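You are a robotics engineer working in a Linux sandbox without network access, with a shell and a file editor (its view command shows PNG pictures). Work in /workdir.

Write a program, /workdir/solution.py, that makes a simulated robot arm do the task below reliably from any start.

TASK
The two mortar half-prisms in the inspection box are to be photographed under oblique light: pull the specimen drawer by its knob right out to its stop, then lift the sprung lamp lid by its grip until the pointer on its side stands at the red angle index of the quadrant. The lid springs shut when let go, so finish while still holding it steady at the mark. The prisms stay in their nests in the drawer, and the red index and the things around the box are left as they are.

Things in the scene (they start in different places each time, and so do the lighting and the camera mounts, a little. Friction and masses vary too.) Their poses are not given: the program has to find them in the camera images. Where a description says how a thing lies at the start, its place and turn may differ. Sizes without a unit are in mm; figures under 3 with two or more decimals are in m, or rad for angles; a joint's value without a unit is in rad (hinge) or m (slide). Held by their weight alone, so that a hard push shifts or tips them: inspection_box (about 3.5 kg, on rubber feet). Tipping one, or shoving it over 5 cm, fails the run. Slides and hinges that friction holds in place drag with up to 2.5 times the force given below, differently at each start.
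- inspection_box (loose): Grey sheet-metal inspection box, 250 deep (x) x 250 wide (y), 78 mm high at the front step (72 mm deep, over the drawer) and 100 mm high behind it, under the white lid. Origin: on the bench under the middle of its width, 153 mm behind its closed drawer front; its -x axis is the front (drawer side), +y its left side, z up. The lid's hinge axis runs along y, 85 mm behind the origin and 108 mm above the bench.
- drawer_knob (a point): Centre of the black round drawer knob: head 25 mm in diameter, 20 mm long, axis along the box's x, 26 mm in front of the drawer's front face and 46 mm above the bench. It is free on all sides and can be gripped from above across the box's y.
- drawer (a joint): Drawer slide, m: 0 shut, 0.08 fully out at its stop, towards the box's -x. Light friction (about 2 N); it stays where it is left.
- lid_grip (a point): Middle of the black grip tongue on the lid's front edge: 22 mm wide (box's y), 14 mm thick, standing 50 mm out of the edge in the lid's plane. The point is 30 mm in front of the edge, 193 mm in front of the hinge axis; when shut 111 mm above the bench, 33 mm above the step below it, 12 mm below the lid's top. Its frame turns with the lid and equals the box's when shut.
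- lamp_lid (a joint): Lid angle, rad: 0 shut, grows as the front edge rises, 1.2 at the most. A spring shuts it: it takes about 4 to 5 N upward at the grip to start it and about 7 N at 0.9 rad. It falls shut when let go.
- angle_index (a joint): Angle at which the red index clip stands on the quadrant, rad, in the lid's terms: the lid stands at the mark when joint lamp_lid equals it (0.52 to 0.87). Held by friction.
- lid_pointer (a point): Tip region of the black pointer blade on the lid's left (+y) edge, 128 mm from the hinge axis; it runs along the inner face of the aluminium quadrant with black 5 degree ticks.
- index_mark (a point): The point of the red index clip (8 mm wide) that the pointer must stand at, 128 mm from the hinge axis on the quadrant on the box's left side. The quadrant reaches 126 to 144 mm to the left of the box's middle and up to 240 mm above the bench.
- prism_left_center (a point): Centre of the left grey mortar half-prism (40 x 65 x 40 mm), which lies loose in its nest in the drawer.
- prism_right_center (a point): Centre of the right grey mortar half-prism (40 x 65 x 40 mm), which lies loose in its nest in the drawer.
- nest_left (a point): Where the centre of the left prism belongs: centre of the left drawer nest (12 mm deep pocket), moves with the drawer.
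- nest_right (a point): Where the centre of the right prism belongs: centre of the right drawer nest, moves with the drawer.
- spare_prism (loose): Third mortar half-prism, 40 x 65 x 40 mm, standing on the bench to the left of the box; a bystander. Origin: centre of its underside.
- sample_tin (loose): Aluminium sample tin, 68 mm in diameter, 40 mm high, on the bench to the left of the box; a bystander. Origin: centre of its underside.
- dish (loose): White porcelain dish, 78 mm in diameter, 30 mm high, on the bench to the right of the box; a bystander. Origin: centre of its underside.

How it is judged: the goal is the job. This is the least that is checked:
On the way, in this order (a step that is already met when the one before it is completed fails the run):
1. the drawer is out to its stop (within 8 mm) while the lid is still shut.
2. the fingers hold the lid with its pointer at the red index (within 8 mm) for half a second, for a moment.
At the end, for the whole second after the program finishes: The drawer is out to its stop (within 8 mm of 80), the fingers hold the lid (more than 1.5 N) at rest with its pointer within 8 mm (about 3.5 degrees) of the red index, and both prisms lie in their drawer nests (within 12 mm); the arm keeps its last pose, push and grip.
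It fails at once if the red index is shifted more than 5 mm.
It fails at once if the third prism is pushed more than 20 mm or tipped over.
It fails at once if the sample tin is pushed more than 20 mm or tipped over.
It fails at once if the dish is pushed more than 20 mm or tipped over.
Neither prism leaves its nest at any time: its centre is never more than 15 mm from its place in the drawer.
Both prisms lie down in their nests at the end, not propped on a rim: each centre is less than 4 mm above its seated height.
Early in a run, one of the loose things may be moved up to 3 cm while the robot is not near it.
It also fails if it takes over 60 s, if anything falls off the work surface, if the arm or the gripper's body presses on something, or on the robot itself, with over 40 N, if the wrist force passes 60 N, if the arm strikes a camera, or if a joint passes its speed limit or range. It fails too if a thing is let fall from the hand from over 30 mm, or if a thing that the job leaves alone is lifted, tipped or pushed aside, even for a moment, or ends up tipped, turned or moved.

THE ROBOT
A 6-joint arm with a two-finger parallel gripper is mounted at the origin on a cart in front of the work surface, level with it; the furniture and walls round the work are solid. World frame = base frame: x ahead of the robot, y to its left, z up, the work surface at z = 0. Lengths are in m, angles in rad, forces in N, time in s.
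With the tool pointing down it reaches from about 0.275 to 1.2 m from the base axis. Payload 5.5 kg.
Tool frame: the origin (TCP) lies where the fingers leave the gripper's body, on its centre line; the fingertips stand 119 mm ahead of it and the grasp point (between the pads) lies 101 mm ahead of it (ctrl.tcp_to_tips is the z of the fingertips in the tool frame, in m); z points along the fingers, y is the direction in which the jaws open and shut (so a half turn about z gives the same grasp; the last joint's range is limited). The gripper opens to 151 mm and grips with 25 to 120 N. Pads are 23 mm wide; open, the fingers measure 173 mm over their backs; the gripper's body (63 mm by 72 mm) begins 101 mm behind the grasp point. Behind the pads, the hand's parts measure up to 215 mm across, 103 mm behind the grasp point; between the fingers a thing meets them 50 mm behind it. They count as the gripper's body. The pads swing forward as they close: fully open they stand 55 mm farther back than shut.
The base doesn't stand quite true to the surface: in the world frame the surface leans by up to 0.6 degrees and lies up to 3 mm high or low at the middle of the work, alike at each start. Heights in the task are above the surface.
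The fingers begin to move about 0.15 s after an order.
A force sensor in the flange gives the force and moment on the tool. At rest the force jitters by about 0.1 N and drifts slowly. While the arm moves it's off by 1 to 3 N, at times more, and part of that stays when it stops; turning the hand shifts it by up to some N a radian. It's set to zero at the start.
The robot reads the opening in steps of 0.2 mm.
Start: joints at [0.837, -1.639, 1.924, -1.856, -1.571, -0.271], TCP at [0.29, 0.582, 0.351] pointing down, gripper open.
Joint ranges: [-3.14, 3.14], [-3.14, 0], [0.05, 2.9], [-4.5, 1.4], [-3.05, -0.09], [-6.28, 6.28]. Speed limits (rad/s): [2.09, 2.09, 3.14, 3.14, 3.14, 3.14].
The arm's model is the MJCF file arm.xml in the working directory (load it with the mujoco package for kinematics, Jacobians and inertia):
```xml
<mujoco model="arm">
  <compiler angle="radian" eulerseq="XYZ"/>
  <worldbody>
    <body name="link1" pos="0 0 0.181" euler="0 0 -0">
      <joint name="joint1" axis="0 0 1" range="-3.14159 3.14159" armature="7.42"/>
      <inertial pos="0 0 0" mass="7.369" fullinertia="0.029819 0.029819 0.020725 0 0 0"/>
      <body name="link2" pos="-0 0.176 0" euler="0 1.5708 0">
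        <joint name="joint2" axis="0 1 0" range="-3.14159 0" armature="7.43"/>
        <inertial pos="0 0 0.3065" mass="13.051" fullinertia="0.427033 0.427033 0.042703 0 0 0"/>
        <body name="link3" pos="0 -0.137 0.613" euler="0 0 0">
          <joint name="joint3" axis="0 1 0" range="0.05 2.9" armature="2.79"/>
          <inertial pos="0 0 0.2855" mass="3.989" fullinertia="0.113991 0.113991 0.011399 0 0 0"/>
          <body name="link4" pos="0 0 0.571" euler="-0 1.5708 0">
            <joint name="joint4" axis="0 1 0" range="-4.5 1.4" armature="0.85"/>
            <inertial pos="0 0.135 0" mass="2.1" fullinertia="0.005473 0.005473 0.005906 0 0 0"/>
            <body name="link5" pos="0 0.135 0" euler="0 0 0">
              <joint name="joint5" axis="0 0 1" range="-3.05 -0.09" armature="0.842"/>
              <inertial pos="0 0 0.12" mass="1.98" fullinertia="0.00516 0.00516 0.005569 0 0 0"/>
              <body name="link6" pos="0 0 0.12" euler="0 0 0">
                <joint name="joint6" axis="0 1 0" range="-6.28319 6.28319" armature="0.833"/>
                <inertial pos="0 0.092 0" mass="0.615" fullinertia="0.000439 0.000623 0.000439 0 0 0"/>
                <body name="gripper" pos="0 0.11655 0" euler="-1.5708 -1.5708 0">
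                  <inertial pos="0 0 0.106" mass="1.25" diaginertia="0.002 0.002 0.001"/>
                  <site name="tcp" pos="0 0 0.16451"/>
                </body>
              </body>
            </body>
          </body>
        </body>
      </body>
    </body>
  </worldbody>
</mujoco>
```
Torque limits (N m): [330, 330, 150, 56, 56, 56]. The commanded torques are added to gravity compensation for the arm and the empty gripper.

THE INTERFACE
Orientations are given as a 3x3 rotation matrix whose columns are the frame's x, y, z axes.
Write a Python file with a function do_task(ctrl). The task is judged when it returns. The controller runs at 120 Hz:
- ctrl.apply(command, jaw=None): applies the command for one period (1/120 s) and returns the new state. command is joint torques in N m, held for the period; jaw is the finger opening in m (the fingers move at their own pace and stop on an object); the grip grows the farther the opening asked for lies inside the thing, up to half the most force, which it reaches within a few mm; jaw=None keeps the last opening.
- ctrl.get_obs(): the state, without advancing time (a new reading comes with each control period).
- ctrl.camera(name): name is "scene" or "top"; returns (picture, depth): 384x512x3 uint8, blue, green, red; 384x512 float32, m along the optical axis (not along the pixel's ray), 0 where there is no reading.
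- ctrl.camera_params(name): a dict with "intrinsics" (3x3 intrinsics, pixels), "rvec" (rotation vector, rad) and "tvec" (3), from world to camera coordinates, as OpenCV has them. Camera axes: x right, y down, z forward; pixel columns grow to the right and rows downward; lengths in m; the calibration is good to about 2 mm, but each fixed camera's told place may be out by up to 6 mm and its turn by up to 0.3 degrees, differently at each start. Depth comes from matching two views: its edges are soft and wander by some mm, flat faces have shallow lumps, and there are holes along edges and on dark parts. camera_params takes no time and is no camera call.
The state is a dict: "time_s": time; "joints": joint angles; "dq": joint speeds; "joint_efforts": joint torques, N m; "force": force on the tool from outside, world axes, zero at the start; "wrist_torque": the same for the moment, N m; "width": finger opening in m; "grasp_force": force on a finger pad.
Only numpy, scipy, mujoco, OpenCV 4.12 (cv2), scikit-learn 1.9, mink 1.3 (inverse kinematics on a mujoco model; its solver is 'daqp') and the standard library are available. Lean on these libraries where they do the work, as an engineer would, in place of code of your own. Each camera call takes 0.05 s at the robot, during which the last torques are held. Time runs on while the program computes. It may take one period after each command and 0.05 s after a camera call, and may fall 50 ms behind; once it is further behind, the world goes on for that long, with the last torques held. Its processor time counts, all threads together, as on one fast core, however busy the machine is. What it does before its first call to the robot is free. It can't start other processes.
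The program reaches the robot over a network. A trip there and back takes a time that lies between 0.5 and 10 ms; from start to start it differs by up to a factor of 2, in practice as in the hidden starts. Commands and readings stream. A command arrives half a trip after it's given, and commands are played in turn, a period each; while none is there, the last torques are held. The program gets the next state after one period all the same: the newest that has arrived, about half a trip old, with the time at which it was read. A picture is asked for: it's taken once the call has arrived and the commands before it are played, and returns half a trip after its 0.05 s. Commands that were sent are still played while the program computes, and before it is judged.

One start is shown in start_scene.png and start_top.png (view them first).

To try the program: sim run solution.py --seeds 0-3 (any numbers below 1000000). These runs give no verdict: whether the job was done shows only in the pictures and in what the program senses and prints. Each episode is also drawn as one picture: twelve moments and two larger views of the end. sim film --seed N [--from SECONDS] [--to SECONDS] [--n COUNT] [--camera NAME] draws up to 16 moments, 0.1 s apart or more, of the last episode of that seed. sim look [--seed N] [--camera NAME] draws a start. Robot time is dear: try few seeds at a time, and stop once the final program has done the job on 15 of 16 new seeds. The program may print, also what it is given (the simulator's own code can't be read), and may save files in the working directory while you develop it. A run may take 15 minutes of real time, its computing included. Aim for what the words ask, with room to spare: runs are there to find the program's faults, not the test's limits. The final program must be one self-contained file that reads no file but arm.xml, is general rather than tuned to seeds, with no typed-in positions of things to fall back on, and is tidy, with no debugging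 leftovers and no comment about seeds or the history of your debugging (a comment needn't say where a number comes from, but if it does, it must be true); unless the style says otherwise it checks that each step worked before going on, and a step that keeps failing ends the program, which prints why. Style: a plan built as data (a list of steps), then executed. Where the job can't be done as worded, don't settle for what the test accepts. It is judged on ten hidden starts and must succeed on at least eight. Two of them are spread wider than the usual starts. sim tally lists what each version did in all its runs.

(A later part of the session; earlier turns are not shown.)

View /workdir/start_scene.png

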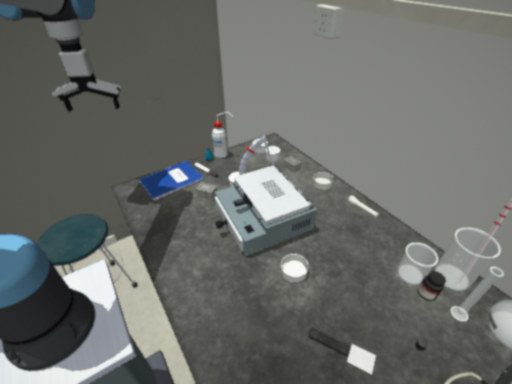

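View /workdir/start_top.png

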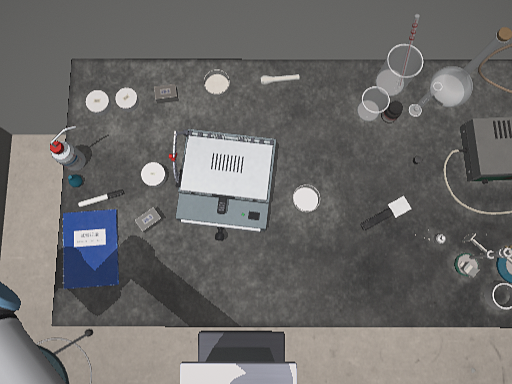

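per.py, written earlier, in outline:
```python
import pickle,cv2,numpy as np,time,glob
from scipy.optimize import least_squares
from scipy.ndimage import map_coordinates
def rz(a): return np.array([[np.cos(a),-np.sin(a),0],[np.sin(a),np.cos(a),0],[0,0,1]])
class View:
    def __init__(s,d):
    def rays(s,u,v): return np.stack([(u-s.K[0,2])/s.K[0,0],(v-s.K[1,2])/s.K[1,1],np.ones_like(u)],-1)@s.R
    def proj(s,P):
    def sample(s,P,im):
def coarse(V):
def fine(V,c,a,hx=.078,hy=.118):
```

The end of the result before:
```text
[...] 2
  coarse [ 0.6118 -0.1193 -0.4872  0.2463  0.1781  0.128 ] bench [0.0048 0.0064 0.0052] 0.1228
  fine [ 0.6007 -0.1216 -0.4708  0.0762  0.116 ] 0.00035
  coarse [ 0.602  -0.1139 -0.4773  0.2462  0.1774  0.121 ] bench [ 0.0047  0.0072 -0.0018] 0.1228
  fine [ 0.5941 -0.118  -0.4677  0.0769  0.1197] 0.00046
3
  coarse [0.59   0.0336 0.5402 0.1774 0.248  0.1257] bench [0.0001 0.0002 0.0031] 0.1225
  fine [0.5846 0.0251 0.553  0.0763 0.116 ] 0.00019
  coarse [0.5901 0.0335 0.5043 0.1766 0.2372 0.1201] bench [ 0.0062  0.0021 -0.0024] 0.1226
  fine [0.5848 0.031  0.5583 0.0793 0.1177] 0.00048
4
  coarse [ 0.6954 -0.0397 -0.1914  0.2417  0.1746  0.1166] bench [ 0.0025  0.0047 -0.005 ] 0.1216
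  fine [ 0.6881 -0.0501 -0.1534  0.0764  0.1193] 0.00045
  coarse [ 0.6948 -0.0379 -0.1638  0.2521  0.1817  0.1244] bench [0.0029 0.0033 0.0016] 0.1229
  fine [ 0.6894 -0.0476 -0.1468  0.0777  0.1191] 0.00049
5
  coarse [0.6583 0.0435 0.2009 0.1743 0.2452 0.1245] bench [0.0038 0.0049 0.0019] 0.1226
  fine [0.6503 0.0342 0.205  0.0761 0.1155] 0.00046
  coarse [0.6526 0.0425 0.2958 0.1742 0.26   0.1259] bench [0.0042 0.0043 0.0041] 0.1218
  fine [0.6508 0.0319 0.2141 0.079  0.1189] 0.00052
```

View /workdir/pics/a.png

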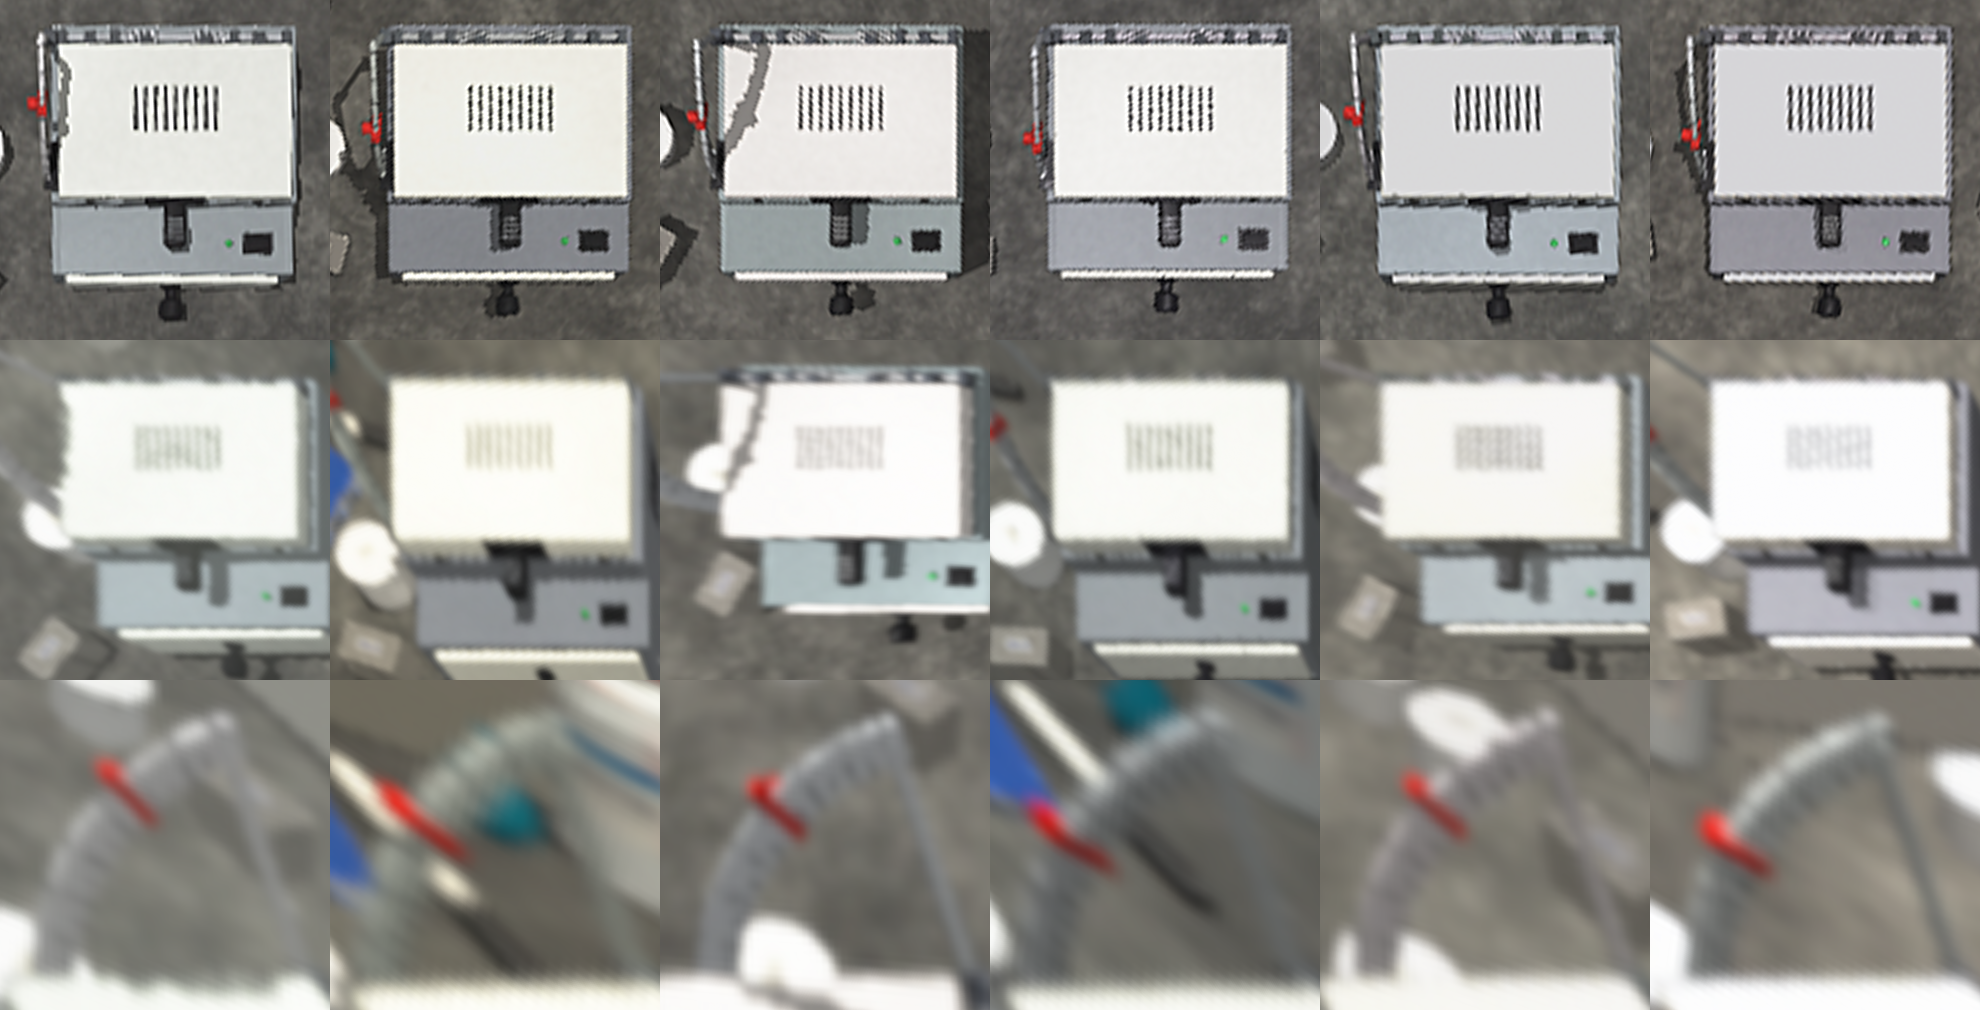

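```bash
cd /workdir; cat > per2.py <<'E'
from per import *
def fine(V,c,a):
    g=V.im.mean(2);h=(.078,.118)
    for rng in(.02,.008,.005):
        E=[];off=np.arange(-rng,rng,.0005)
        for ax,sg,n in((0,-1,40),(0,1,40),(1,-1,30),(1,1,15)):
            t=np.linspace(-.88,.88,n)*h[1-ax]
            Q=np.zeros((n,len(off),3));Q[...,ax]=sg*(h[ax]+off);Q[...,1-ax]=t[:,None]
            S=V.sample(Q@rz(a).T+c,g);gr=-np.gradient(cv2.GaussianBlur(S,(9,1),2),axis=1)
            k=gr.argmax(1);E.append((ax,sg,Q[np.arange(n),k]@rz(a).T+c))
        def res(x): return np.concatenate([sg*((P-[x[0],x[1],0])@rz(x[2]))[:,ax]-h[ax]-x[3] for ax,sg,P in E])
        r=least_squares(res,[c[0],c[1],a,0],loss='cauchy',f_scale=.0015);x=r.x
        c=np.array([x[0],x[1],c[2]]);a=x[2]
    print('  fine',np.round(x,4),np.median(abs(r.fun)).round(5),(abs(r.fun)<.002).mean())
    return c,a
M=[]
for s in range(6):
    d=pickle.load(open(f'data/s{s}.pkl','rb'));print(s);rays=[];r=[]
    for n in('top','scene'):
        V=View(d[n]);c,a=fine(V,*coarse(V));H=c+rz(a)@[.085,0,-.015]
        red=V.im[...,2]-V.im[...,:2].max(2)
        v,u=np.nonzero(red>35);D=V.rays(u,v)@rz(a);e=(V.eye-H)@rz(a)
        th=np.linspace(.4,1,30);A=np.c_[-.128*np.cos(th),0*th+.132,.128*np.sin(th)]
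        Dn=D/np.linalg.norm(D,axis=1)[:,None];m=np.linalg.norm(np.cross(Dn[:,None],A-e),axis=2).min(1)<.03
        w=(red/V.im[...,2])[v,u][m];dd=np.average(Dn[m],0,w);rays.append((e,dd/np.linalg.norm(dd)));print('   npx',m.sum())
        for z in(.046,.074,.118):
            X,Y=np.meshgrid(.12-np.arange(680)*.0005,.15-np.arange(600)*.0005,indexing='ij')
            r.append(V.sample(np.stack([X,Y,0*X+z-.123],-1)@rz(a).T+c,V.im))
    M.append(np.vstack([np.hstack(r[:3]),np.hstack(r[3:])]))
    A=sum(np.eye(3)-np.outer(d,d) for e,d in rays);b=sum((np.eye(3)-np.outer(d,d))@e for e,d in rays);p=np.linalg.solve(A,b)
    o=[]
    for e,d in rays:
        x=least_squares(lambda x:np.r_[np.cross(d,np.array([-x[1]*np.cos(x[0]),x[2],x[1]*np.sin(x[0])])-e)/.001,(x[1]-.128)/.003,(x[2]-.132)/.003],[.7,.128,.132]).x;o.append(x.round(4))
    print('TRI',np.round([np.arctan2(p[2],-p[0]),np.hypot(p[0],p[2]),p[1],np.linalg.norm(np.cross(d,p-e))],4),o)
M=np.mean(M,0).clip(0,255).astype(np.uint8)
for j in range(2):
 for i,(x0,x1,y) in enumerate(((-.189,-.169,.0125),(-.153,.097,.125),(-.128,-.078,.011))):
    cv2.rectangle(M,(int(600*i+300-y*2000),int(680*j+240-x0*2000)),(int(600*i+300+y*2000),int(680*j+240-x1*2000)),(0,255,0))
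cv2.imwrite('pics/a.png',M)
E
python3 per2.py 2>&1| grep -v coarse
cat > dyn.py <<'E'
import numpy as np, mujoco, pickle
def do_task(ctrl):
    m=mujoco.MjModel.from_xml_path('arm.xml');d=mujoco.MjData(m);M=np.zeros((6,6))
    o=ctrl.get_obs();q0=o['joints'].copy();L=[];print(ctrl.tcp_to_tips)
    A=np.array([-.15,-.1,-.1,.2,.2,.3])
    for k in range(720):
        t=k/120;w=2*np.pi/4;on=t<4
        q=q0+A*(1-np.cos(w*t))/2*on;v=A*w*np.sin(w*t)/2*on;a=A*w*w*np.cos(w*t)/2*on
        d.qpos[:]=o['joints'];mujoco.mj_forward(m,d);tau=np.zeros(6)
        mujoco.mj_mulM(m,d,tau,a+350*(q-o['joints'])+30*(v-o['dq']))
        L.append(np.r_[o['time_s'],q,v,o['joints'],o['dq'],tau,o['force'],o['width'],o['grasp_force']])
        o=ctrl.apply(tau,0 if t<4 else .05)
    print(ctrl.tcp_to_tips)
    np.save('/workdir/data/dyn.npy',L)
E
sim run dyn.py --seeds 0; python3 -c "
import numpy as np;np.set_printoptions(precision=3,suppress=True,linewidth=220)
L=np.load('data/dyn.npy')
for l in L[::18]:print(l[0],(l[1:7]-l[13:19])*1e3,l[25:31],l[31:])
print(np.diff(L[:30,0]))"; python3 -c "import matplotlib"
```

View /workdir/pics/a.png

```text
/workdir/per2.py:25: RuntimeWarning: divide by zero encountered in divide
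  w=(red/V.im[...,2])[v,u][m];dd=np.average(Dn[m],0,w);rays.append((e,dd/np.linalg.norm(dd)));print('   npx',m.sum())
/workdir/per2.py:25: RuntimeWarning: invalid value encountered in divide
  w=(red/V.im[...,2])[v,u][m];dd=np.average(Dn[m],0,w);rays.append((e,dd/np.linalg.norm(dd)));print('   npx',m.sum())
0
  fine [ 0.6919 -0.1037 -0.0561 -0.0015] 0.00056 0.856
   npx 44
  fine [ 6.834e-01 -1.089e-01 -5.930e-02 -4.000e-04] 0.00056 0.896
   npx 31
TRI [8.177e-01 1.320e-01 1.346e-01 5.000e-04] [array([0.7971, 0.1281, 0.1347]), array([0.8206, 0.1307, 0.1348])]
1
  fine [ 0.6121  0.1022  0.6204 -0.0017] 0.00024 1.0
   npx 49
  fine [0.619  0.0959 0.6197 0.0016] 0.00042 0.976
   npx 39
TRI [0.6499 0.1343 0.1324 0.0008] [array([0.6011, 0.1281, 0.1335]), array([0.6513, 0.1292, 0.1341])]
2
  fine [ 0.6008 -0.1216 -0.4711 -0.0018] 0.00028 0.976
   npx 39
  fine [ 0.5931 -0.12   -0.4676 -0.0008] 0.00036 0.864
   npx 41
TRI [7.517e-01 1.355e-01 1.328e-01 2.000e-04] [array([0.7087, 0.1283, 0.1337]), array([0.7441, 0.1331, 0.1351])]
3
  fine [ 0.5845  0.0251  0.5535 -0.0017] 0.00027 0.992
   npx 48
  fine [0.5844 0.0315 0.5584 0.0008] 0.00065 0.976
   npx 28
TRI [5.634e-01 1.327e-01 1.338e-01 5.000e-04] [array([0.5167, 0.1282, 0.1342]), array([0.5607, 0.1296, 0.1347])]
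4
  fine [ 0.6887 -0.0469 -0.1528 -0.0017] 0.00033 0.952
   npx 43
  fine [ 6.893e-01 -4.860e-02 -1.465e-01 -1.000e-04] 0.0005 0.896
   npx 35
TRI [7.471e-01 1.342e-01 1.337e-01 2.000e-04] [array([0.7153, 0.1283, 0.1344]), array([0.7448, 0.1318, 0.1354])]
5
  fine [ 0.6504  0.0342  0.2045 -0.002 ] 0.00045 0.952
   npx 41
  fine [0.6507 0.0321 0.2134 0.001 ] 0.00051 0.976
   npx 40
TRI [0.5565 0.1338 0.1332 0.0006] [array([0.5051, 0.1283, 0.1341]), array([0.5536, 0.1305, 0.1348])]
seed 0: ran (7.3 s)
  peaks (forces smoothed over 0.04 s; joint_speed as a share of its limit): {'wrist_N': 0.57, 'joint_speed': 0.07}
  printed:
    0.1187
    0.1187
seed 0 drawn, picture: /workdir/pics/film_7_0.png
1 run
0.0 [0. 0. 0. 0. 0. 0.] [-2.049 -1.259 -0.523  0.202  0.226  0.311] [0.    0.    0.    0.151 0.   ]
0.15 [-0.044 -0.011 -0.007  0.026  0.031  0.017] [-1.534 -2.384 -1.222  0.113  0.219  0.337] [-0.223  0.391 -0.396  0.151  0.   ]
0.3 [-0.027 -0.036  0.042  0.075  0.022  0.065] [-1.686 -2.122 -0.609  0.191  0.173  0.306] [-0.398 -0.108 -0.273  0.134  0.   ]
0.45 [-0.051 -0.037 -0.002  0.124  0.136  0.179] [-1.874 -2.002 -0.483  0.181  0.171  0.311] [ 0.727 -0.055  0.017  0.11   0.   ]
0.6 [-0.101 -0.082 -0.023  0.153  0.175  0.249] [-1.656 -0.966 -0.638  0.145  0.169  0.271] [ 0.331 -0.242 -0.816  0.081  0.   ]
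0.75 [-0.128 -0.053  0.005  0.213  0.229  0.26 ] [-1.006 -1.207 -0.479  0.116  0.225  0.22 ] [ 0.577 -0.461  0.265  0.056  0.   ]
0.9 [-0.142 -0.073 -0.004  0.219  0.225  0.307] [-0.84  -0.827 -0.35   0.077  0.086  0.196] [ 1.465 -0.613 -0.356  0.033  0.   ]
1.05 [-0.115 -0.068 -0.039  0.251  0.269  0.303] [-0.231 -0.641 -0.128  0.082  0.105  0.109] [ 2.117 -0.585 -0.081  0.009  0.   ]
1.2 [-0.107 -0.049 -0.049  0.238  0.282  0.336] [-0.1   -0.608 -0.113 -0.046  0.03   0.055] [ 3.61  -0.014 -0.423  0.     0.   ]
1.35 [-0.121 -0.054 -0.023  0.229  0.248  0.28 ] [ 0.377  0.527  0.244  0.054  0.025 -0.031] [ 2.928 -1.044 -0.461  0.     0.   ]
1.5 [-0.126 -0.066 -0.016  0.239  0.231  0.239] [ 0.763  0.681  0.646  0.009 -0.02  -0.131] [ 3.592 -0.75   0.054  0.     0.   ]
1.65 [-0.068 -0.021 -0.019  0.138  0.146  0.226] [ 1.053  0.799  0.415 -0.118 -0.202 -0.188] [ 4.497 -0.715  0.569  0.     0.   ]
1.8 [-0.069  0.001  0.032  0.091  0.091  0.163] [ 1.28   1.187  0.893 -0.09  -0.204 -0.264] [ 4.198 -1.451  0.16   0.     0.   ]
1.95 [-0.051 -0.006 -0.046  0.081  0.04   0.09 ] [ 1.857  1.632  0.862 -0.159 -0.196 -0.273] [ 4.881 -1.453  0.252  0.     0.   ]
2.1 [-0.004  0.007  0.023  0.023  0.003  0.029] [ 1.795  2.622  0.93  -0.136 -0.19  -0.293] [ 4.213 -1.631  0.323  0.     0.   ]
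2.25 [ 0.053  0.025 -0.003 -0.034 -0.062 -0.055] [ 2.447  1.172  0.74  -0.137 -0.214 -0.316] [ 3.726 -1.495  0.866  0.     0.   ]
2.4 [ 0.074  0.026 -0.023 -0.101 -0.107 -0.168] [ 1.845  1.607  0.571 -0.19  -0.205 -0.314] [ 3.714 -1.274  0.372  0.     0.   ]
2.55 [ 0.103  0.041  0.014 -0.128 -0.12  -0.174] [ 1.633  1.505  0.891 -0.215 -0.175 -0.31 ] [ 3.532 -1.409  0.697  0.     0.   ]
2.7 [ 0.129  0.05   0.016 -0.182 -0.188 -0.254] [ 1.971  0.706  0.403 -0.199 -0.097 -0.257] [ 2.97  -0.429  0.014  0.     0.   ]
2.85 [ 0.128  0.067  0.056 -0.225 -0.191 -0.279] [ 1.693  0.077  0.707 -0.099 -0.113 -0.2  ] [ 2.624 -1.6    1.042  0.     0.   ]
3.0 [ 0.13   0.025  0.037 -0.271 -0.239 -0.317] [ 0.349  0.294  0.545 -0.068 -0.127 -0.083] [ 1.712 -1.854  0.757  0.     0.   ]
3.15 [ 0.139  0.033  0.021 -0.21  -0.245 -0.345] [ 0.241 -0.066 -0.131 -0.021 -0.035 -0.062] [ 1.881 -0.438 -0.417  0.     0.   ]
3.3 [ 0.153  0.045  0.035 -0.215 -0.247 -0.302] [-0.548 -1.435 -0.591 -0.123 -0.029  0.05 ] [ 1.188 -0.413 -0.151  0.     0.   ]
3.45 [ 0.149  0.027  0.023 -0.189 -0.212 -0.254] [-0.715 -0.847 -0.192  0.066  0.048  0.119] [0.212 0.086 0.695 0.    0.   ]
3.6 [ 0.076  0.028  0.003 -0.173 -0.172 -0.236] [-0.94  -0.865 -0.655  0.097  0.108  0.166] [-0.271  0.126 -0.772  0.     0.   ]
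3.75 [ 0.087  0.044  0.006 -0.149 -0.117 -0.172] [-0.981 -1.37  -0.675  0.065  0.183  0.263] [ 0.112  0.302 -0.608  0.     0.   ]
3.9 [ 0.08   0.033  0.038 -0.057 -0.066 -0.084] [-1.504 -1.433 -0.963  0.148  0.154  0.309] [-0.014 -0.307 -0.456  0.     0.   ]
4.05 [ 0.049  0.038  0.022  0.038 -0.026 -0.04 ] [ 0.154 -0.128 -0.079 -0.047  0.067  0.021] [-0.288  0.062  0.044  0.     0.   ]
4.2 [-0.01  -0.037 -0.016 -0.001  0.004 -0.008] [ 0.441 -0.619 -0.474 -0.047  0.022 -0.033] [-0.376  0.395  0.368  0.006  0.   ]
4.35 [ 0.025 -0.007 -0.007 -0.013  0.002 -0.003] [ 0.393  0.09  -0.271 -0.091 -0.019 -0.047] [-0.215 -0.073  0.436  0.03   0.   ]
4.5 [ 0.018  0.011  0.017  0.027  0.007 -0.007] [-0.289 -0.553 -0.539 -0.031 -0.081  0.004] [0.007 0.254 0.238 0.05  0.   ]
4.65 [ 0.006  0.019  0.023 -0.011 -0.017 -0.022] [-0.27   0.343  0.203  0.106 -0.026 -0.033] [0.052 0.469 0.185 0.05  0.   ]
4.8 [-0.035  0.029  0.005  0.014 -0.046 -0.034] [ 0.36   0.517 -0.094 -0.051  0.025  0.01 ] [-0.056  0.353  0.073  0.05   0.   ]
4.95 [-0.018 -0.002  0.011 -0.002 -0.008 -0.015] [ 0.096 -0.964  0.043 -0.005  0.003  0.038] [-0.013  0.353  0.095  0.05   0.   ]
5.1 [ 0.005  0.031 -0.04   0.007  0.02   0.008] [ 0.183  0.674  0.216 -0.014  0.054 -0.037] [-0.367  0.078 -0.063  0.05   0.   ]
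5.25 [-0.008  0.002  0.011 -0.003  0.003 -0.021] [ 0.036 -0.121 -0.144 -0.008 -0.008 -0.014] [-0.605 -0.315  0.051  0.05   0.   ]
5.4 [-0.024  0.003  0.008  0.003  0.007 -0.012] [ 0.431  0.245  0.02   0.034  0.074 -0.031] [-0.528  0.377 -0.228  0.05   0.   ]
5.55 [ 0.026 -0.012 -0.033 -0.016  0.009  0.025] [ 0.124  0.277  0.22   0.077 -0.004 -0.013] [-0.161 -0.159  0.584  0.05   0.   ]
5.7 [-0.016  0.003  0.033 -0.013  0.052  0.026] [-0.24  -0.773  0.212 -0.013  0.02   0.04 ] [-0.505  0.303  0.113  0.05   0.   ]
5.85 [ 0.005 -0.007  0.016  0.004  0.021 -0.   ] [ 0.229  0.174 -0.11   0.069 -0.034 -0.021] [-0.187 -0.106 -0.124  0.05   0.   ]
[0.008 0.008 0.008 0.008 0.008 0.008 0.008 0.008 0.008 0.008 0.008 0.008 0.008 0.008 0.008 0.008 0.008 0.008 0.008 0.008 0.008 0.008 0.008 0.008 0.008 0.008 0.008 0.008 0.008]
Traceback (most recent call last):
  File "<string>", line 1, in <module>
    import matplotlib
ModuleNotFoundError: No module named 'matplotlib'
```

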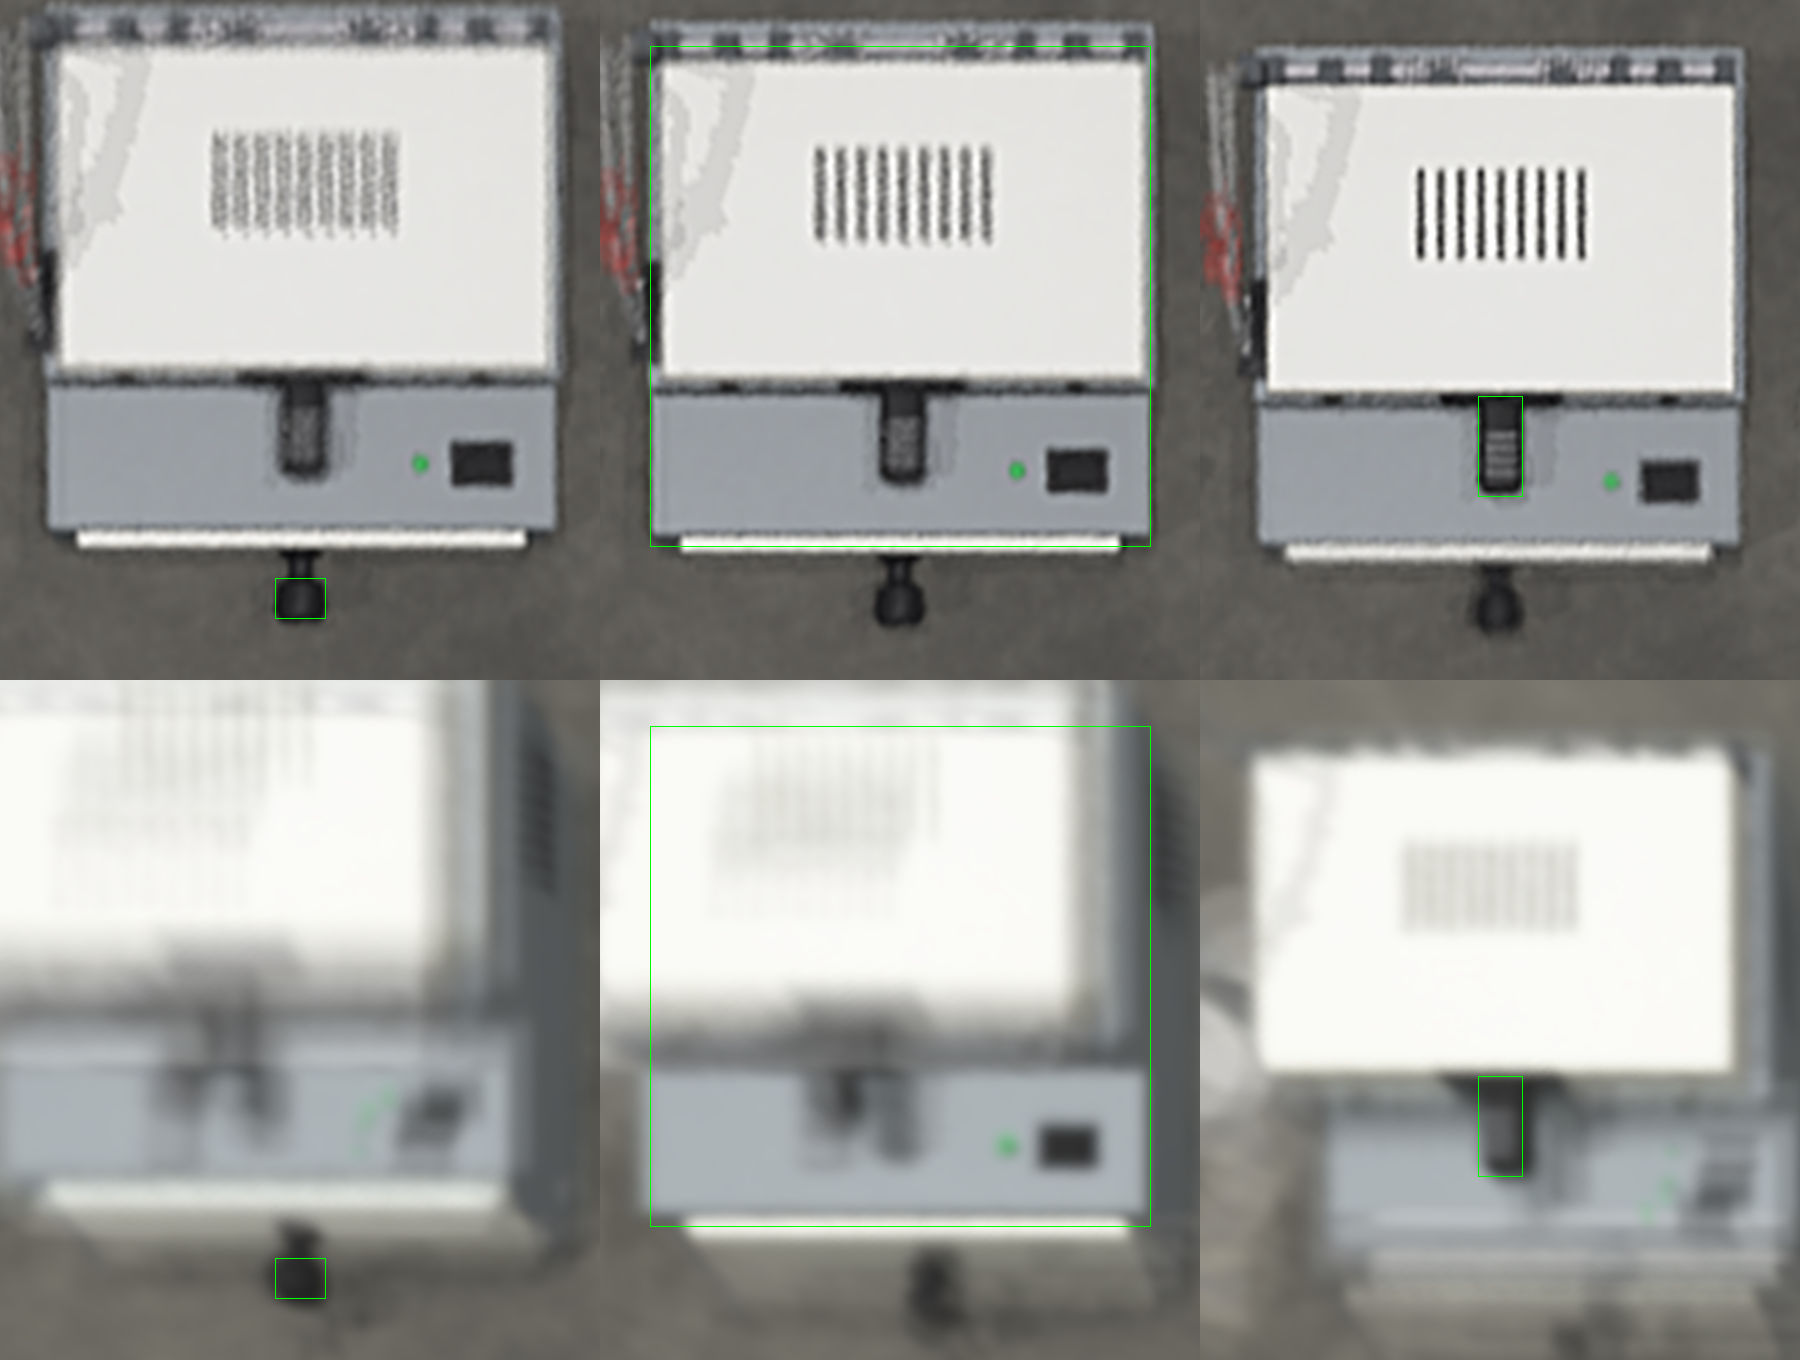

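```bash
cd /workdir; cat > solution.py <<'E'
"""Pull out the inspection box's drawer, then hold its lamp lid at the red index.

The cameras give the box's pose and the index angle; touching and gripping the knob
take out the cameras' mounting error. The arm runs under Cartesian impedance control,
soft in the directions that the slide or the hinge dictates. The job is the list PLAN.
"""
from collections import namedtuple

import cv2
import mujoco
import numpy as np
from scipy.linalg import eigh
from scipy.optimize import least_squares
from scipy.spatial.transform import Rotation

# The box in its own frame (m, rad).
KNOB = np.array([-0.179, 0.0, 0.046])
KNOB_WIDTH, KNOB_LENGTH = 0.025, 0.020
DRAWER_TRAVEL = 0.080
STEP_MIDDLE = np.array([-0.114, 0.0, 0.078])
HINGE = np.array([0.085, 0.0, 0.108])
TONGUE = np.array([-0.108, 0.0, 0.111])
TONGUE_WIDTH = 0.022
LID_TOP = 0.123
LID_HALF = (0.078, 0.118)                # its white top face, centred over the origin
INDEX_RADIUS, INDEX_Y = 0.134, 0.1335    # the middle of the clip's visible red
INDEX_RANGE = (0.52, 0.87)

# The robot. Stiffnesses are in N/m along the box's (or the lid's) x, y and z.
DT = 1 / 120
GRASP_DEPTH = 0.101
PAD_WIDTH = 0.023
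JAW_OPEN = 0.060
TRAVEL_HEIGHT = 0.30                     # the fingertips clear the quadrant
LID_PITCH = -0.35                        # the hand passes through upright as the lid rises
STIFF = (2500, 2500, 2500)
FEELING = (1000, 2500, 2500)
CENTRING = (2500, 100, 2500)
SLIDING = (2000, 300, 500)
SWINGING = (400, 300, 2500)
TURN_STIFFNESS = 200.0
DAMPING_RATIO = 0.8

X, Y, Z = np.eye(3)


class StepFailed(Exception):
    """A check did not pass."""


def require(condition, why):
    if not condition:
        raise StepFailed(why)


def turn(rotvec):
    return Rotation.from_rotvec(rotvec).as_matrix()


def turn_between(start, end):
    return Rotation.from_matrix(end @ start.T).as_rotvec()


class Pose(namedtuple("Pose", "p R")):
    """A frame: its origin and its axes."""

    def world(self, points):
        return points @ self.R.T + self.p

    def local(self, points):
        return (points - self.p) @ self.R

    def offset_to(self, other):
        return np.r_[other.p - self.p, turn_between(self.R, other.R)]


# ---------------------------------------------------------------- vision

class View:
    """A few averaged pictures from one camera, in the world frame as that camera has it."""

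    def __init__(self, arm, name, count=3):
        params = arm.ctrl.camera_params(name)
        self.name = name
        self.K = np.asarray(params["intrinsics"])
        R = turn(np.ravel(params["rvec"])).T
        self.camera = Pose(-R @ np.ravel(params["tvec"]), R)
        pictures, depths = zip(*[arm.photograph(name) for _ in range(count)])
        self.picture = np.mean(pictures, axis=0, dtype=np.float32)
        self.grey = cv2.cvtColor(self.picture, cv2.COLOR_BGR2GRAY)
        v, u = np.nonzero(np.min(depths, axis=0) > 0)
        self.points = self.camera.p + self.rays(u, v) * np.mean(depths, axis=0)[v, u, None]

    def rays(self, u, v):
        return np.c_[u, v, np.ones(len(u))] @ (self.camera.R @ np.linalg.inv(self.K)).T

    def brightness(self, points):
        """Grey levels at a two-dimensional grid of world points."""
        uvw = (self.camera.local(points) @ self.K.T).astype(np.float32)
        return cv2.remap(self.grey, uvw[..., :2] / uvw[..., 2:], None, cv2.INTER_CUBIC)


def box_from_depth(view):
    """Rough box pose: the largest patch at lid height, with the step in front of it."""
    corner, cell, cells = np.array([0.15, -0.6]), 0.006, 200
    ij = np.floor((view.points[:, :2] - corner) / cell).astype(int)
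    in_reach = ((ij >= 0) & (ij < cells)).all(axis=1)
    points, ij = view.points[in_reach], ij[in_reach]
    high = abs(points[:, 2] - LID_TOP) < 0.018
    grid = np.zeros((cells, cells), np.uint8)
    grid[tuple(ij[high].T)] = 1
    grid = cv2.morphologyEx(grid, cv2.MORPH_CLOSE, np.ones((3, 3)))
    grid = cv2.morphologyEx(grid, cv2.MORPH_OPEN, cv2.getStructuringElement(cv2.MORPH_ELLIPSE, (9, 9)))
    count, labels, stats, _ = cv2.connectedComponentsWithStats(grid)
    require(count > 1, f"the {view.name} camera sees nothing at the lid's height")
    lid = points[high][labels[tuple(ij[high].T)] == 1 + stats[1:, cv2.CC_STAT_AREA].argmax()]
    centre, size, degrees = cv2.minAreaRect(lid[:, :2].astype(np.float32))
    yaw = np.radians(degrees + (90 if size[0] > size[1] else 0))
    middle = lid[np.argsort(np.linalg.norm(lid[:, :2] - centre, axis=1))[:len(lid) // 3]]
    origin = np.r_[centre, np.median(middle[:, 2]) - LID_TOP]

    def points_on_step(box):
        return (abs(box.local(points) - STEP_MIDDLE) < (0.03, 0.11, 0.01)).all(axis=1).sum()

    return max((Pose(origin, turn(Z * a)) for a in (yaw, yaw + np.pi)), key=points_on_step)


def find_box(view):
    """Box pose, refined on the outline of the shut lid's white top."""
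    # The quadrant's shadow may fall on the left edge, so that edge gets the fewest votes.
    outline, normals = [], []
    for axis, side, count in ((0, -1, 40), (0, 1, 40), (1, -1, 30), (1, 1, 15)):
        normal, along = side * (X, Y)[axis], (Y, X)[axis]
        for share in np.linspace(-0.88, 0.88, count):
            outline.append(normal * LID_HALF[axis] + along * share * LID_HALF[1 - axis] + Z * LID_TOP)
            normals.append(normal)
    outline, normals = np.array(outline), np.array(normals)

    def misfit(x, edges):
        """x: shift (2), yaw, and the swelling of the white face by blur."""
        shifted = Pose(np.r_[x[:2], 0], turn(Z * x[2]))
        return ((shifted.local(edges) - outline) * normals).sum(axis=1) - x[3]

    box = box_from_depth(view)
    for reach in (0.02, 0.008, 0.005):
        offsets = np.arange(-reach, reach, 0.0005)
        profiles = view.brightness(box.world(outline[:, None] + normals[:, None] * offsets[:, None]))
        slopes = np.gradient(cv2.GaussianBlur(profiles, (9, 1), 2), axis=1)
        edges = outline + normals * offsets[slopes.argmin(axis=1), None]
        fit = least_squares(misfit, np.zeros(4), loss="cauchy", f_scale=0.0015, args=(edges,))
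        box = Pose(box.world(np.r_[fit.x[:2], 0]), box.R @ turn(Z * fit.x[2]))
    require(np.mean(abs(fit.fun) < 0.002) > 0.6 and abs(fit.x[3]) < 0.004,
            f"the lid's outline does not fit the {view.name} picture")
    return box


def index_point(angle, radius=INDEX_RADIUS, y=INDEX_Y):
    return HINGE + (-radius * np.cos(angle), y, radius * np.sin(angle))


def index_ray(view, box, angles):
    """Sight line (eye, direction), in the box frame, to the red near the given angles."""
    redness = view.picture[..., 2] - np.maximum(view.picture[..., 0], view.picture[..., 1])
    v, u = np.nonzero(redness > 30)
    eye, rays = box.local(view.camera.p), view.rays(u, v) @ box.R
    rays /= np.linalg.norm(rays, axis=1, keepdims=True)
    arc = np.array([index_point(a) for a in angles])
    near = np.linalg.norm(np.cross(rays[:, None], arc - eye), axis=2).min(axis=1) < 0.026
    require(near.sum() >= 6, f"the {view.name} camera does not see the red index")
    ray = (redness[v, u] / view.picture[v, u, 2])[near] @ rays[near]
    return eye, ray / np.linalg.norm(ray)


def index_angle(rays):
    """The index angle that agrees best with the sight lines and the quadrant's geometry."""
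    def misfit(x):
        misses = [np.cross(ray, index_point(*x) - eye) / 0.001 for eye, ray in rays]
        return np.r_[np.ravel(misses), (x[1:] - (INDEX_RADIUS, INDEX_Y)) / 0.002]

    fit = least_squares(misfit, [np.mean(INDEX_RANGE), INDEX_RADIUS, INDEX_Y])
    require(abs(fit.fun).max() < 2.5 and INDEX_RANGE[0] - 0.06 < fit.x[0] < INDEX_RANGE[1] + 0.06,
            "the red seen does not lie on the quadrant")
    return float(np.clip(fit.x[0], *INDEX_RANGE))


# ---------------------------------------------------------------- arm

class Arm:
    """Impedance control of the grasp point."""

    def __init__(self, ctrl):
        self.ctrl = ctrl
        self.model = mujoco.MjModel.from_xml_path("arm.xml")
        self.model.opt.gravity[:] = 0    # the robot compensates gravity itself
        self.data = mujoco.MjData(self.model)
        self.read(ctrl.get_obs())
        self.jaw = self.obs["width"]
        self.target, self.target_speed = self.pose, np.zeros(6)
        self.stiffness, self.axes = STIFF, np.eye(3)

    def read(self, obs):
        self.obs = obs
        self.data.qpos[:], self.data.qvel[:] = obs["joints"], obs["dq"]
        mujoco.mj_forward(self.model, self.data)
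        tcp = self.data.site("tcp")
        R = tcp.xmat.reshape(3, 3).copy()
        self.pose = Pose(tcp.xpos + GRASP_DEPTH * R[:, 2], R)

    def push(self):
        """The force of the virtual spring along its own axes."""
        return self.stiffness * ((self.target.p - self.pose.p) @ self.axes)

    def tick(self, target):
        """Run one control period, during which the target moves on to the given pose."""
        J, M, K = np.zeros((6, 6)), np.zeros((6, 6)), TURN_STIFFNESS * np.eye(6)
        mujoco.mj_jac(self.model, self.data, J[:3], J[3:], self.pose.p, self.model.body("gripper").id)
        for row, unit in zip(M, np.eye(6)):
            mujoco.mj_mulM(self.model, self.data, row, unit)
        K[:3, :3] = self.axes * self.stiffness @ self.axes.T
        squared_rates, modes = eigh(J.T @ K @ J, M)
        damping = (M @ modes) * (2 * DAMPING_RATIO * np.sqrt(abs(squared_rates))) @ (M @ modes).T
        speed = np.linalg.solve(J, self.target.offset_to(target) / DT)
        torque = (J.T @ K @ self.pose.offset_to(self.target) + damping @ (speed - self.obs["dq"])
                  + M @ (speed - self.target_speed) / DT + self.data.qfrc_bias)
        self.target, self.target_speed = target, speed
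        self.read(self.ctrl.apply(torque, self.jaw))

    def hold(self, seconds):
        for _ in range(round(seconds / DT)):
            self.tick(self.target)

    def follow(self, path, seconds):
        """Follow path(0..1) with least jerk; brake and fail if the hand is held back."""
        for t in np.linspace(0, 1, round(seconds / DT) + 1)[1:]:
            self.tick(path(t ** 3 * (10 - 15 * t + 6 * t * t)))
            if np.linalg.norm(self.push()) > 25:
                self.target_speed = np.zeros(6)
                self.comply(self.stiffness, self.axes)
                self.hold(0.5)
                raise StepFailed("something is in the hand's way")

    def move(self, goal, speed):
        start, offset = self.target, self.target.offset_to(goal)
        seconds = 0.4 + max(np.linalg.norm(offset[:3]) / speed, np.linalg.norm(offset[3:]) / 0.7)
        self.follow(lambda s: Pose(start.p + s * offset[:3], turn(s * offset[3:]) @ start.R), seconds)
        self.hold(0.1)

    def comply(self, stiffness, axes):
        """Change the virtual spring, and let it go slack where the hand is."""
        self.stiffness, self.axes = stiffness, axes
        self.target = Pose(self.pose.p, self.target.R)

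    def move_jaw(self, opening, speed):
        for self.jaw in np.linspace(self.jaw, opening, 2 + int(abs(opening - self.jaw) / speed / DT)):
            self.tick(self.target)
        self.hold(0.4)

    def photograph(self, name):
        self.hold(0.05)
        return self.ctrl.camera(name)


# ---------------------------------------------------------------- actions

class Job:
    """What is known of the box, and the actions that the plan is made of."""

    def __init__(self, ctrl):
        self.arm = Arm(ctrl)
        self.home = self.arm.pose
        self.box = None          # best estimate of the box's pose
        self.box_seen = None     # where the top camera last had it
        self.index = None
        self.drawer = 0.0
        self.lid_grasp = None    # the hand's pose on the shut lid
        self.lid_order = 0.0     # the lid angle that the hand is told to take

    def survey(self):
        top, scene = View(self.arm, "top"), View(self.arm, "scene")
        by_top, by_scene = find_box(top), find_box(scene)
        self.arm.hold(0.2)
        gap = by_top.offset_to(by_scene)
        require(np.linalg.norm(gap[:2]) < 0.03 and abs(gap[5]) < 0.05, "the cameras disagree about the box")
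        # The top camera is the better judge of yaw; the bench is known to lie near z = 0.
        self.box = Pose((by_top.p + gap[:3] / 2) * (1, 1, 0.5), turn(gap[3:] / 4) @ by_top.R)
        self.box_seen = by_top
        from_top = index_ray(top, by_top, np.linspace(*INDEX_RANGE, 12))
        self.index = index_angle([from_top])
        try:
            self.index = index_angle([from_top, index_ray(scene, by_scene, [self.index])])
        except StepFailed as why:
            print(f"index read by the top camera alone: {why}")
        print(f"box at {self.box.p[:2].round(3)}, turned {turn_between(np.eye(3), self.box.R)[2]:.2f} rad;"
              f" index at {self.index:.3f} rad")

    def track_box(self):
        """Follow any shift of the box since the top camera last saw it."""
        seen = find_box(View(self.arm, "top"))
        self.arm.hold(0.2)
        shift = self.box_seen.offset_to(seen)
        if np.linalg.norm(shift[:2]) > 0.002 or abs(shift[5]) > 0.012:
            print(f"the box has shifted {1000 * np.linalg.norm(shift[:2]):.1f} mm and {shift[5]:.3f} rad")
            self.box = Pose(self.box.p + np.r_[shift[:2], 0], turn(shift[3:]) @ self.box.R)
            self.box_seen = seen

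    def correct_box(self, point, axis):
        """Shift the box's estimate along one of its axes, given that the hand is at point."""
        error = (self.box.local(self.arm.pose.p) - point) @ axis
        self.box = Pose(self.box.world(error * axis), self.box.R)
        return error

    def hand_at(self, point, pitch=0.0):
        """Hand pose at a point of the box: fingers down, jaws across the box's y."""
        down = max((np.diag([1, -1, -1]), np.diag([-1, 1, -1])),
                   key=lambda R: np.trace(self.home.R.T @ self.box.R @ R))
        return Pose(self.box.world(point), self.box.R @ turn(Y * pitch) @ down)

    def travel(self, goal):
        """Go up, and across to above the goal."""
        for pose in (self.arm.target, goal):
            self.arm.move(Pose(np.r_[pose.p[:2], TRAVEL_HEIGHT], pose.R), 0.24)

    def travel_over(self, point):
        self.travel(self.hand_at(point))

    def clear_view(self):
        self.travel(self.home)

    def go(self, point, pitch=0.0):
        self.arm.move(self.hand_at(point, pitch), 0.14)
        require(np.linalg.norm(self.arm.target.p - self.arm.pose.p) < 0.004, "the hand did not reach its place")

    def go_by_knob(self, offset):
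        self.go(KNOB - X * self.drawer + offset)

    def set_jaw(self, opening):
        self.arm.move_jaw(opening, 0.15)
        require(abs(self.arm.obs["width"] - opening) < 0.004, "the fingers did not reach their opening")

    def touch_knob(self):
        """Find the knob's end face with the side of the shut fingers."""
        arm = self.arm
        arm.comply(FEELING, self.box.R)
        start = arm.target
        for distance in np.arange(0, 0.040, 0.014 * DT):
            arm.tick(Pose(start.p + self.box.R @ X * distance, start.R))
            if arm.push()[0] > 4:
                break
        arm.hold(0.3)
        require(arm.push()[0] > 2.5, "the fingers did not meet the knob")
        error = self.correct_box(KNOB - X * (self.drawer + (KNOB_LENGTH + PAD_WIDTH) / 2), X)
        require(abs(error) < 0.016, "the knob is not where the cameras have it")
        print(f"knob felt {1000 * error:+.1f} mm from where it was seen")
        arm.comply(STIFF, self.box.R)

    def grip(self, width):
        """Close on a part on the box's middle plane, letting it centre the hand."""
        arm = self.arm
        arm.comply(CENTRING, self.box.R)
        arm.move_jaw(width - 0.010, 0.035)
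        require(abs(arm.obs["width"] - width) < 0.004 and arm.obs["grasp_force"] > 10,
                f"the fingers closed to {1000 * arm.obs['width']:.1f} mm on a part {1000 * width:.0f} mm wide")
        error = self.correct_box(np.zeros(3), Y)
        print(f"gripped {1000 * arm.obs['width']:.1f} mm with {arm.obs['grasp_force']:.0f} N,"
              f" {1000 * error:+.1f} mm to the side")

    def let_go(self):
        self.arm.comply(STIFF, self.box.R)
        self.arm.hold(0.2)
        self.set_jaw(JAW_OPEN)

    def pull_drawer(self):
        """Pull over the drawer's travel, then a little harder to see that it has stopped."""
        arm = self.arm
        arm.comply(SLIDING, self.box.R)
        out = -self.box.R @ X
        shut = arm.target.p - out * self.drawer
        try:
            arm.move(Pose(shut + out * (DRAWER_TRAVEL + 0.003), arm.target.R), 0.035)
            arm.hold(0.2)
            before = (arm.pose.p - shut) @ out
            arm.move(Pose(shut + out * (DRAWER_TRAVEL + 0.005), arm.target.R), 0.035)
        finally:
            self.drawer = float(np.clip((arm.pose.p - shut) @ out, 0, DRAWER_TRAVEL))
        travel = (arm.pose.p - shut) @ out
        print(f"drawer out {1000 * travel:.1f} mm under a pull of {-arm.push()[0]:.1f} N")
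        require(abs(arm.obs["width"] - KNOB_WIDTH) < 0.004, "the knob slipped from the fingers")
        require(travel > DRAWER_TRAVEL - 0.003, "the drawer stuck short of its stop")
        require(travel - before < 0.001, "the drawer's stop was not felt")

    def lid_angle(self):
        """The lid's angle, from the chord that the hand has covered round the hinge."""
        start, now = (self.box.local(np.array([self.lid_grasp.p, self.arm.pose.p])) - HINGE)[:, ::2]
        return 2 * np.arcsin(np.linalg.norm(now - start) / (2 * np.linalg.norm(start)))

    def swing_lid(self, angle):
        hinge, start = self.box.world(HINGE), self.lid_order

        def arc(s):
            self.lid_order = start + s * (angle - start)
            R = turn(self.box.R @ Y * self.lid_order)
            self.arm.axes = R @ self.box.R
            return Pose(hinge + R @ (self.lid_grasp.p - hinge), R @ self.lid_grasp.R)

        self.arm.follow(arc, 0.5 + abs(angle - start) / 0.3)
        self.arm.hold(0.3)

    def lift_lid(self):
        """Swing up to the index, then make up for what the lid's spring takes back."""
        self.arm.comply(SWINGING, self.box.R)
        self.lid_grasp = self.arm.target
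        for _ in range(3):
            self.swing_lid(self.lid_order + self.index - self.lid_angle())

    def hold_lid(self, seconds):
        arm = self.arm
        for _ in range(round(seconds / DT)):
            arm.tick(arm.target)
            require(abs(arm.obs["width"] - TONGUE_WIDTH) < 0.004 and arm.push()[2] > 1.5,
                    "the fingers do not carry the lid")
            require(abs(self.lid_angle() - self.index) < 0.015, "the lid does not rest at the index")
        print(f"lid held at {self.lid_angle():.3f} rad with {arm.push()[2]:.1f} N")

    def lower_lid(self):
        if self.lid_order > 0:
            self.swing_lid(0.0)


# ---------------------------------------------------------------- plan

# Actions are (method, arguments...). After a failed check, the step's recovery is run
# and the step is tried again.
Step = namedtuple("Step", "name actions recovery")
ATTEMPTS = 3

PLAN = [
    Step("find the box and the index",
         actions=[(Job.set_jaw, 0.0),
                  (Job.survey,)],
         recovery=[]),
    Step("feel for the knob",
         actions=[(Job.travel_over, KNOB - 0.06 * X),
                  (Job.go_by_knob, (-0.06, 0, 0.12)),
                  (Job.track_box,),
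                  (Job.go_by_knob, (-0.04, 0, 0.06)),
                  (Job.go_by_knob, (-0.04, 0, 0)),
                  (Job.touch_knob,),
                  (Job.go_by_knob, (-0.027, 0, 0))],
         recovery=[(Job.let_go,), (Job.clear_view,), (Job.set_jaw, 0.0), (Job.survey,)]),
    Step("pull the drawer to its stop",
         actions=[(Job.set_jaw, JAW_OPEN),
                  (Job.go_by_knob, (0, 0, 0)),
                  (Job.grip, KNOB_WIDTH),
                  (Job.pull_drawer,),
                  (Job.let_go,),
                  (Job.go_by_knob, (0, 0, 0.13))],
         recovery=[(Job.let_go,), (Job.go_by_knob, (0, 0, 0.08)), (Job.track_box,),
                   (Job.go_by_knob, (0, 0, 0.06))]),
    Step("hold the lid at the index",
         actions=[(Job.track_box,),
                  (Job.go, TONGUE + (-0.015, 0, 0.055), LID_PITCH),
                  (Job.go, TONGUE, LID_PITCH),
                  (Job.grip, TONGUE_WIDTH),
                  (Job.lift_lid,),
                  (Job.hold_lid, 1.2)],
         recovery=[(Job.lower_lid,), (Job.let_go,), (Job.go, TONGUE + (-0.12, 0, 0.07))]),
]


def perform(job, actions):
    for action, *arguments in actions:
        action(job, *arguments)


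def do_task(ctrl):
    job = Job(ctrl)
    for step in PLAN:
        for attempt in range(ATTEMPTS):
            try:
                perform(job, (step.recovery if attempt else []) + step.actions)
                break
            except StepFailed as why:
                print(f"'{step.name}' failed: {why}")
        else:
            print(f"giving up: '{step.name}' failed {ATTEMPTS} times")
            return
    print("done: the drawer is out and the lid is held at the index")
E
cat > hook.py <<'E'

import pickle
_do=do_task;_log=[];_jobs=[];_views=[]
_t=Arm.tick
def _tick(s,t):
    _t(s,t);_log.append(np.r_[s.obs['time_s'],s.pose.p,s.push(),s.obs['force']@s.axes,s.obs['width'],s.obs['grasp_force'],s.obs['joints']])
Arm.tick=_tick
_i=Job.__init__
def _init(s,c): _i(s,c);_jobs.append(s)
Job.__init__=_init
_p=Arm.photograph
def _ph(s,n):
    f=_p(s,n);_views.append((n,f));return f
Arm.photograph=_ph
def do_task(ctrl):
    _do(ctrl);j=_jobs[0]
    for n in('top','scene'):
        for _ in range(3): j.arm.photograph(n)
    j.arm.hold(.3)
    P={n:ctrl.camera_params(n) for n in('top','scene')}
    tag='%.5f'%P['top']['tvec'][0];print('TAG',tag)
    pickle.dump(dict(log=np.array(_log),views=_views,P=P,index=j.index,box=tuple(j.box)),open('/workdir/data/r_%s.pkl'%tag,'wb'))
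E
cat > dev.sh <<'E'
cat solution.py hook.py > dev.py; sim run dev.py --seeds $1 | tee out.txt
awk '/^seed [0-9]+:/{s=$2+0} /TAG/{system("mv data/r_"$2".pkl data/run"s".pkl")}' out.txt
E
sh dev.sh 1-2
```

```text
seed 1: ran (33.97 s)
  peaks (forces smoothed over 0.04 s; joint_speed as a share of its limit): {'wrist_N': 11.28, 'joint_speed': 0.45}
  printed:
    box at [0.616 0.099], turned 0.62 rad; index at 0.649 rad
    knob felt -4.2 mm from where it was seen
    gripped 21.5 mm with 61 N, -3.7 mm to the side
    drawer out 80.2 mm under a pull of 9.7 N
    gripped 19.2 mm with 60 N, +0.1 mm to the side
    lid held at 0.649 rad with 3.7 N
    done: the drawer is out and the lid is held at the index
    TAG -0.00272
seed 2: ran (34.32 s)
  peaks (forces smoothed over 0.04 s; joint_speed as a share of its limit): {'wrist_N': 11.18, 'joint_speed': 0.62}
  printed:
    box at [ 0.597 -0.121], turned -0.47 rad; index at 0.748 rad
    knob felt -2.2 mm from where it was seen
    gripped 21.4 mm with 61 N, -2.4 mm to the side
    drawer out 80.1 mm under a pull of 9.7 N
    gripped 19.0 mm with 60 N, -0.2 mm to the side
    lid held at 0.749 rad with 3.3 N
    done: the drawer is out and the lid is held at the index
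    TAG 0.00999
seed 1 drawn, picture: /workdir/pics/film_9_1.png
seed 2 drawn, picture: /workdir/pics/film_9_2.png
2 run
```

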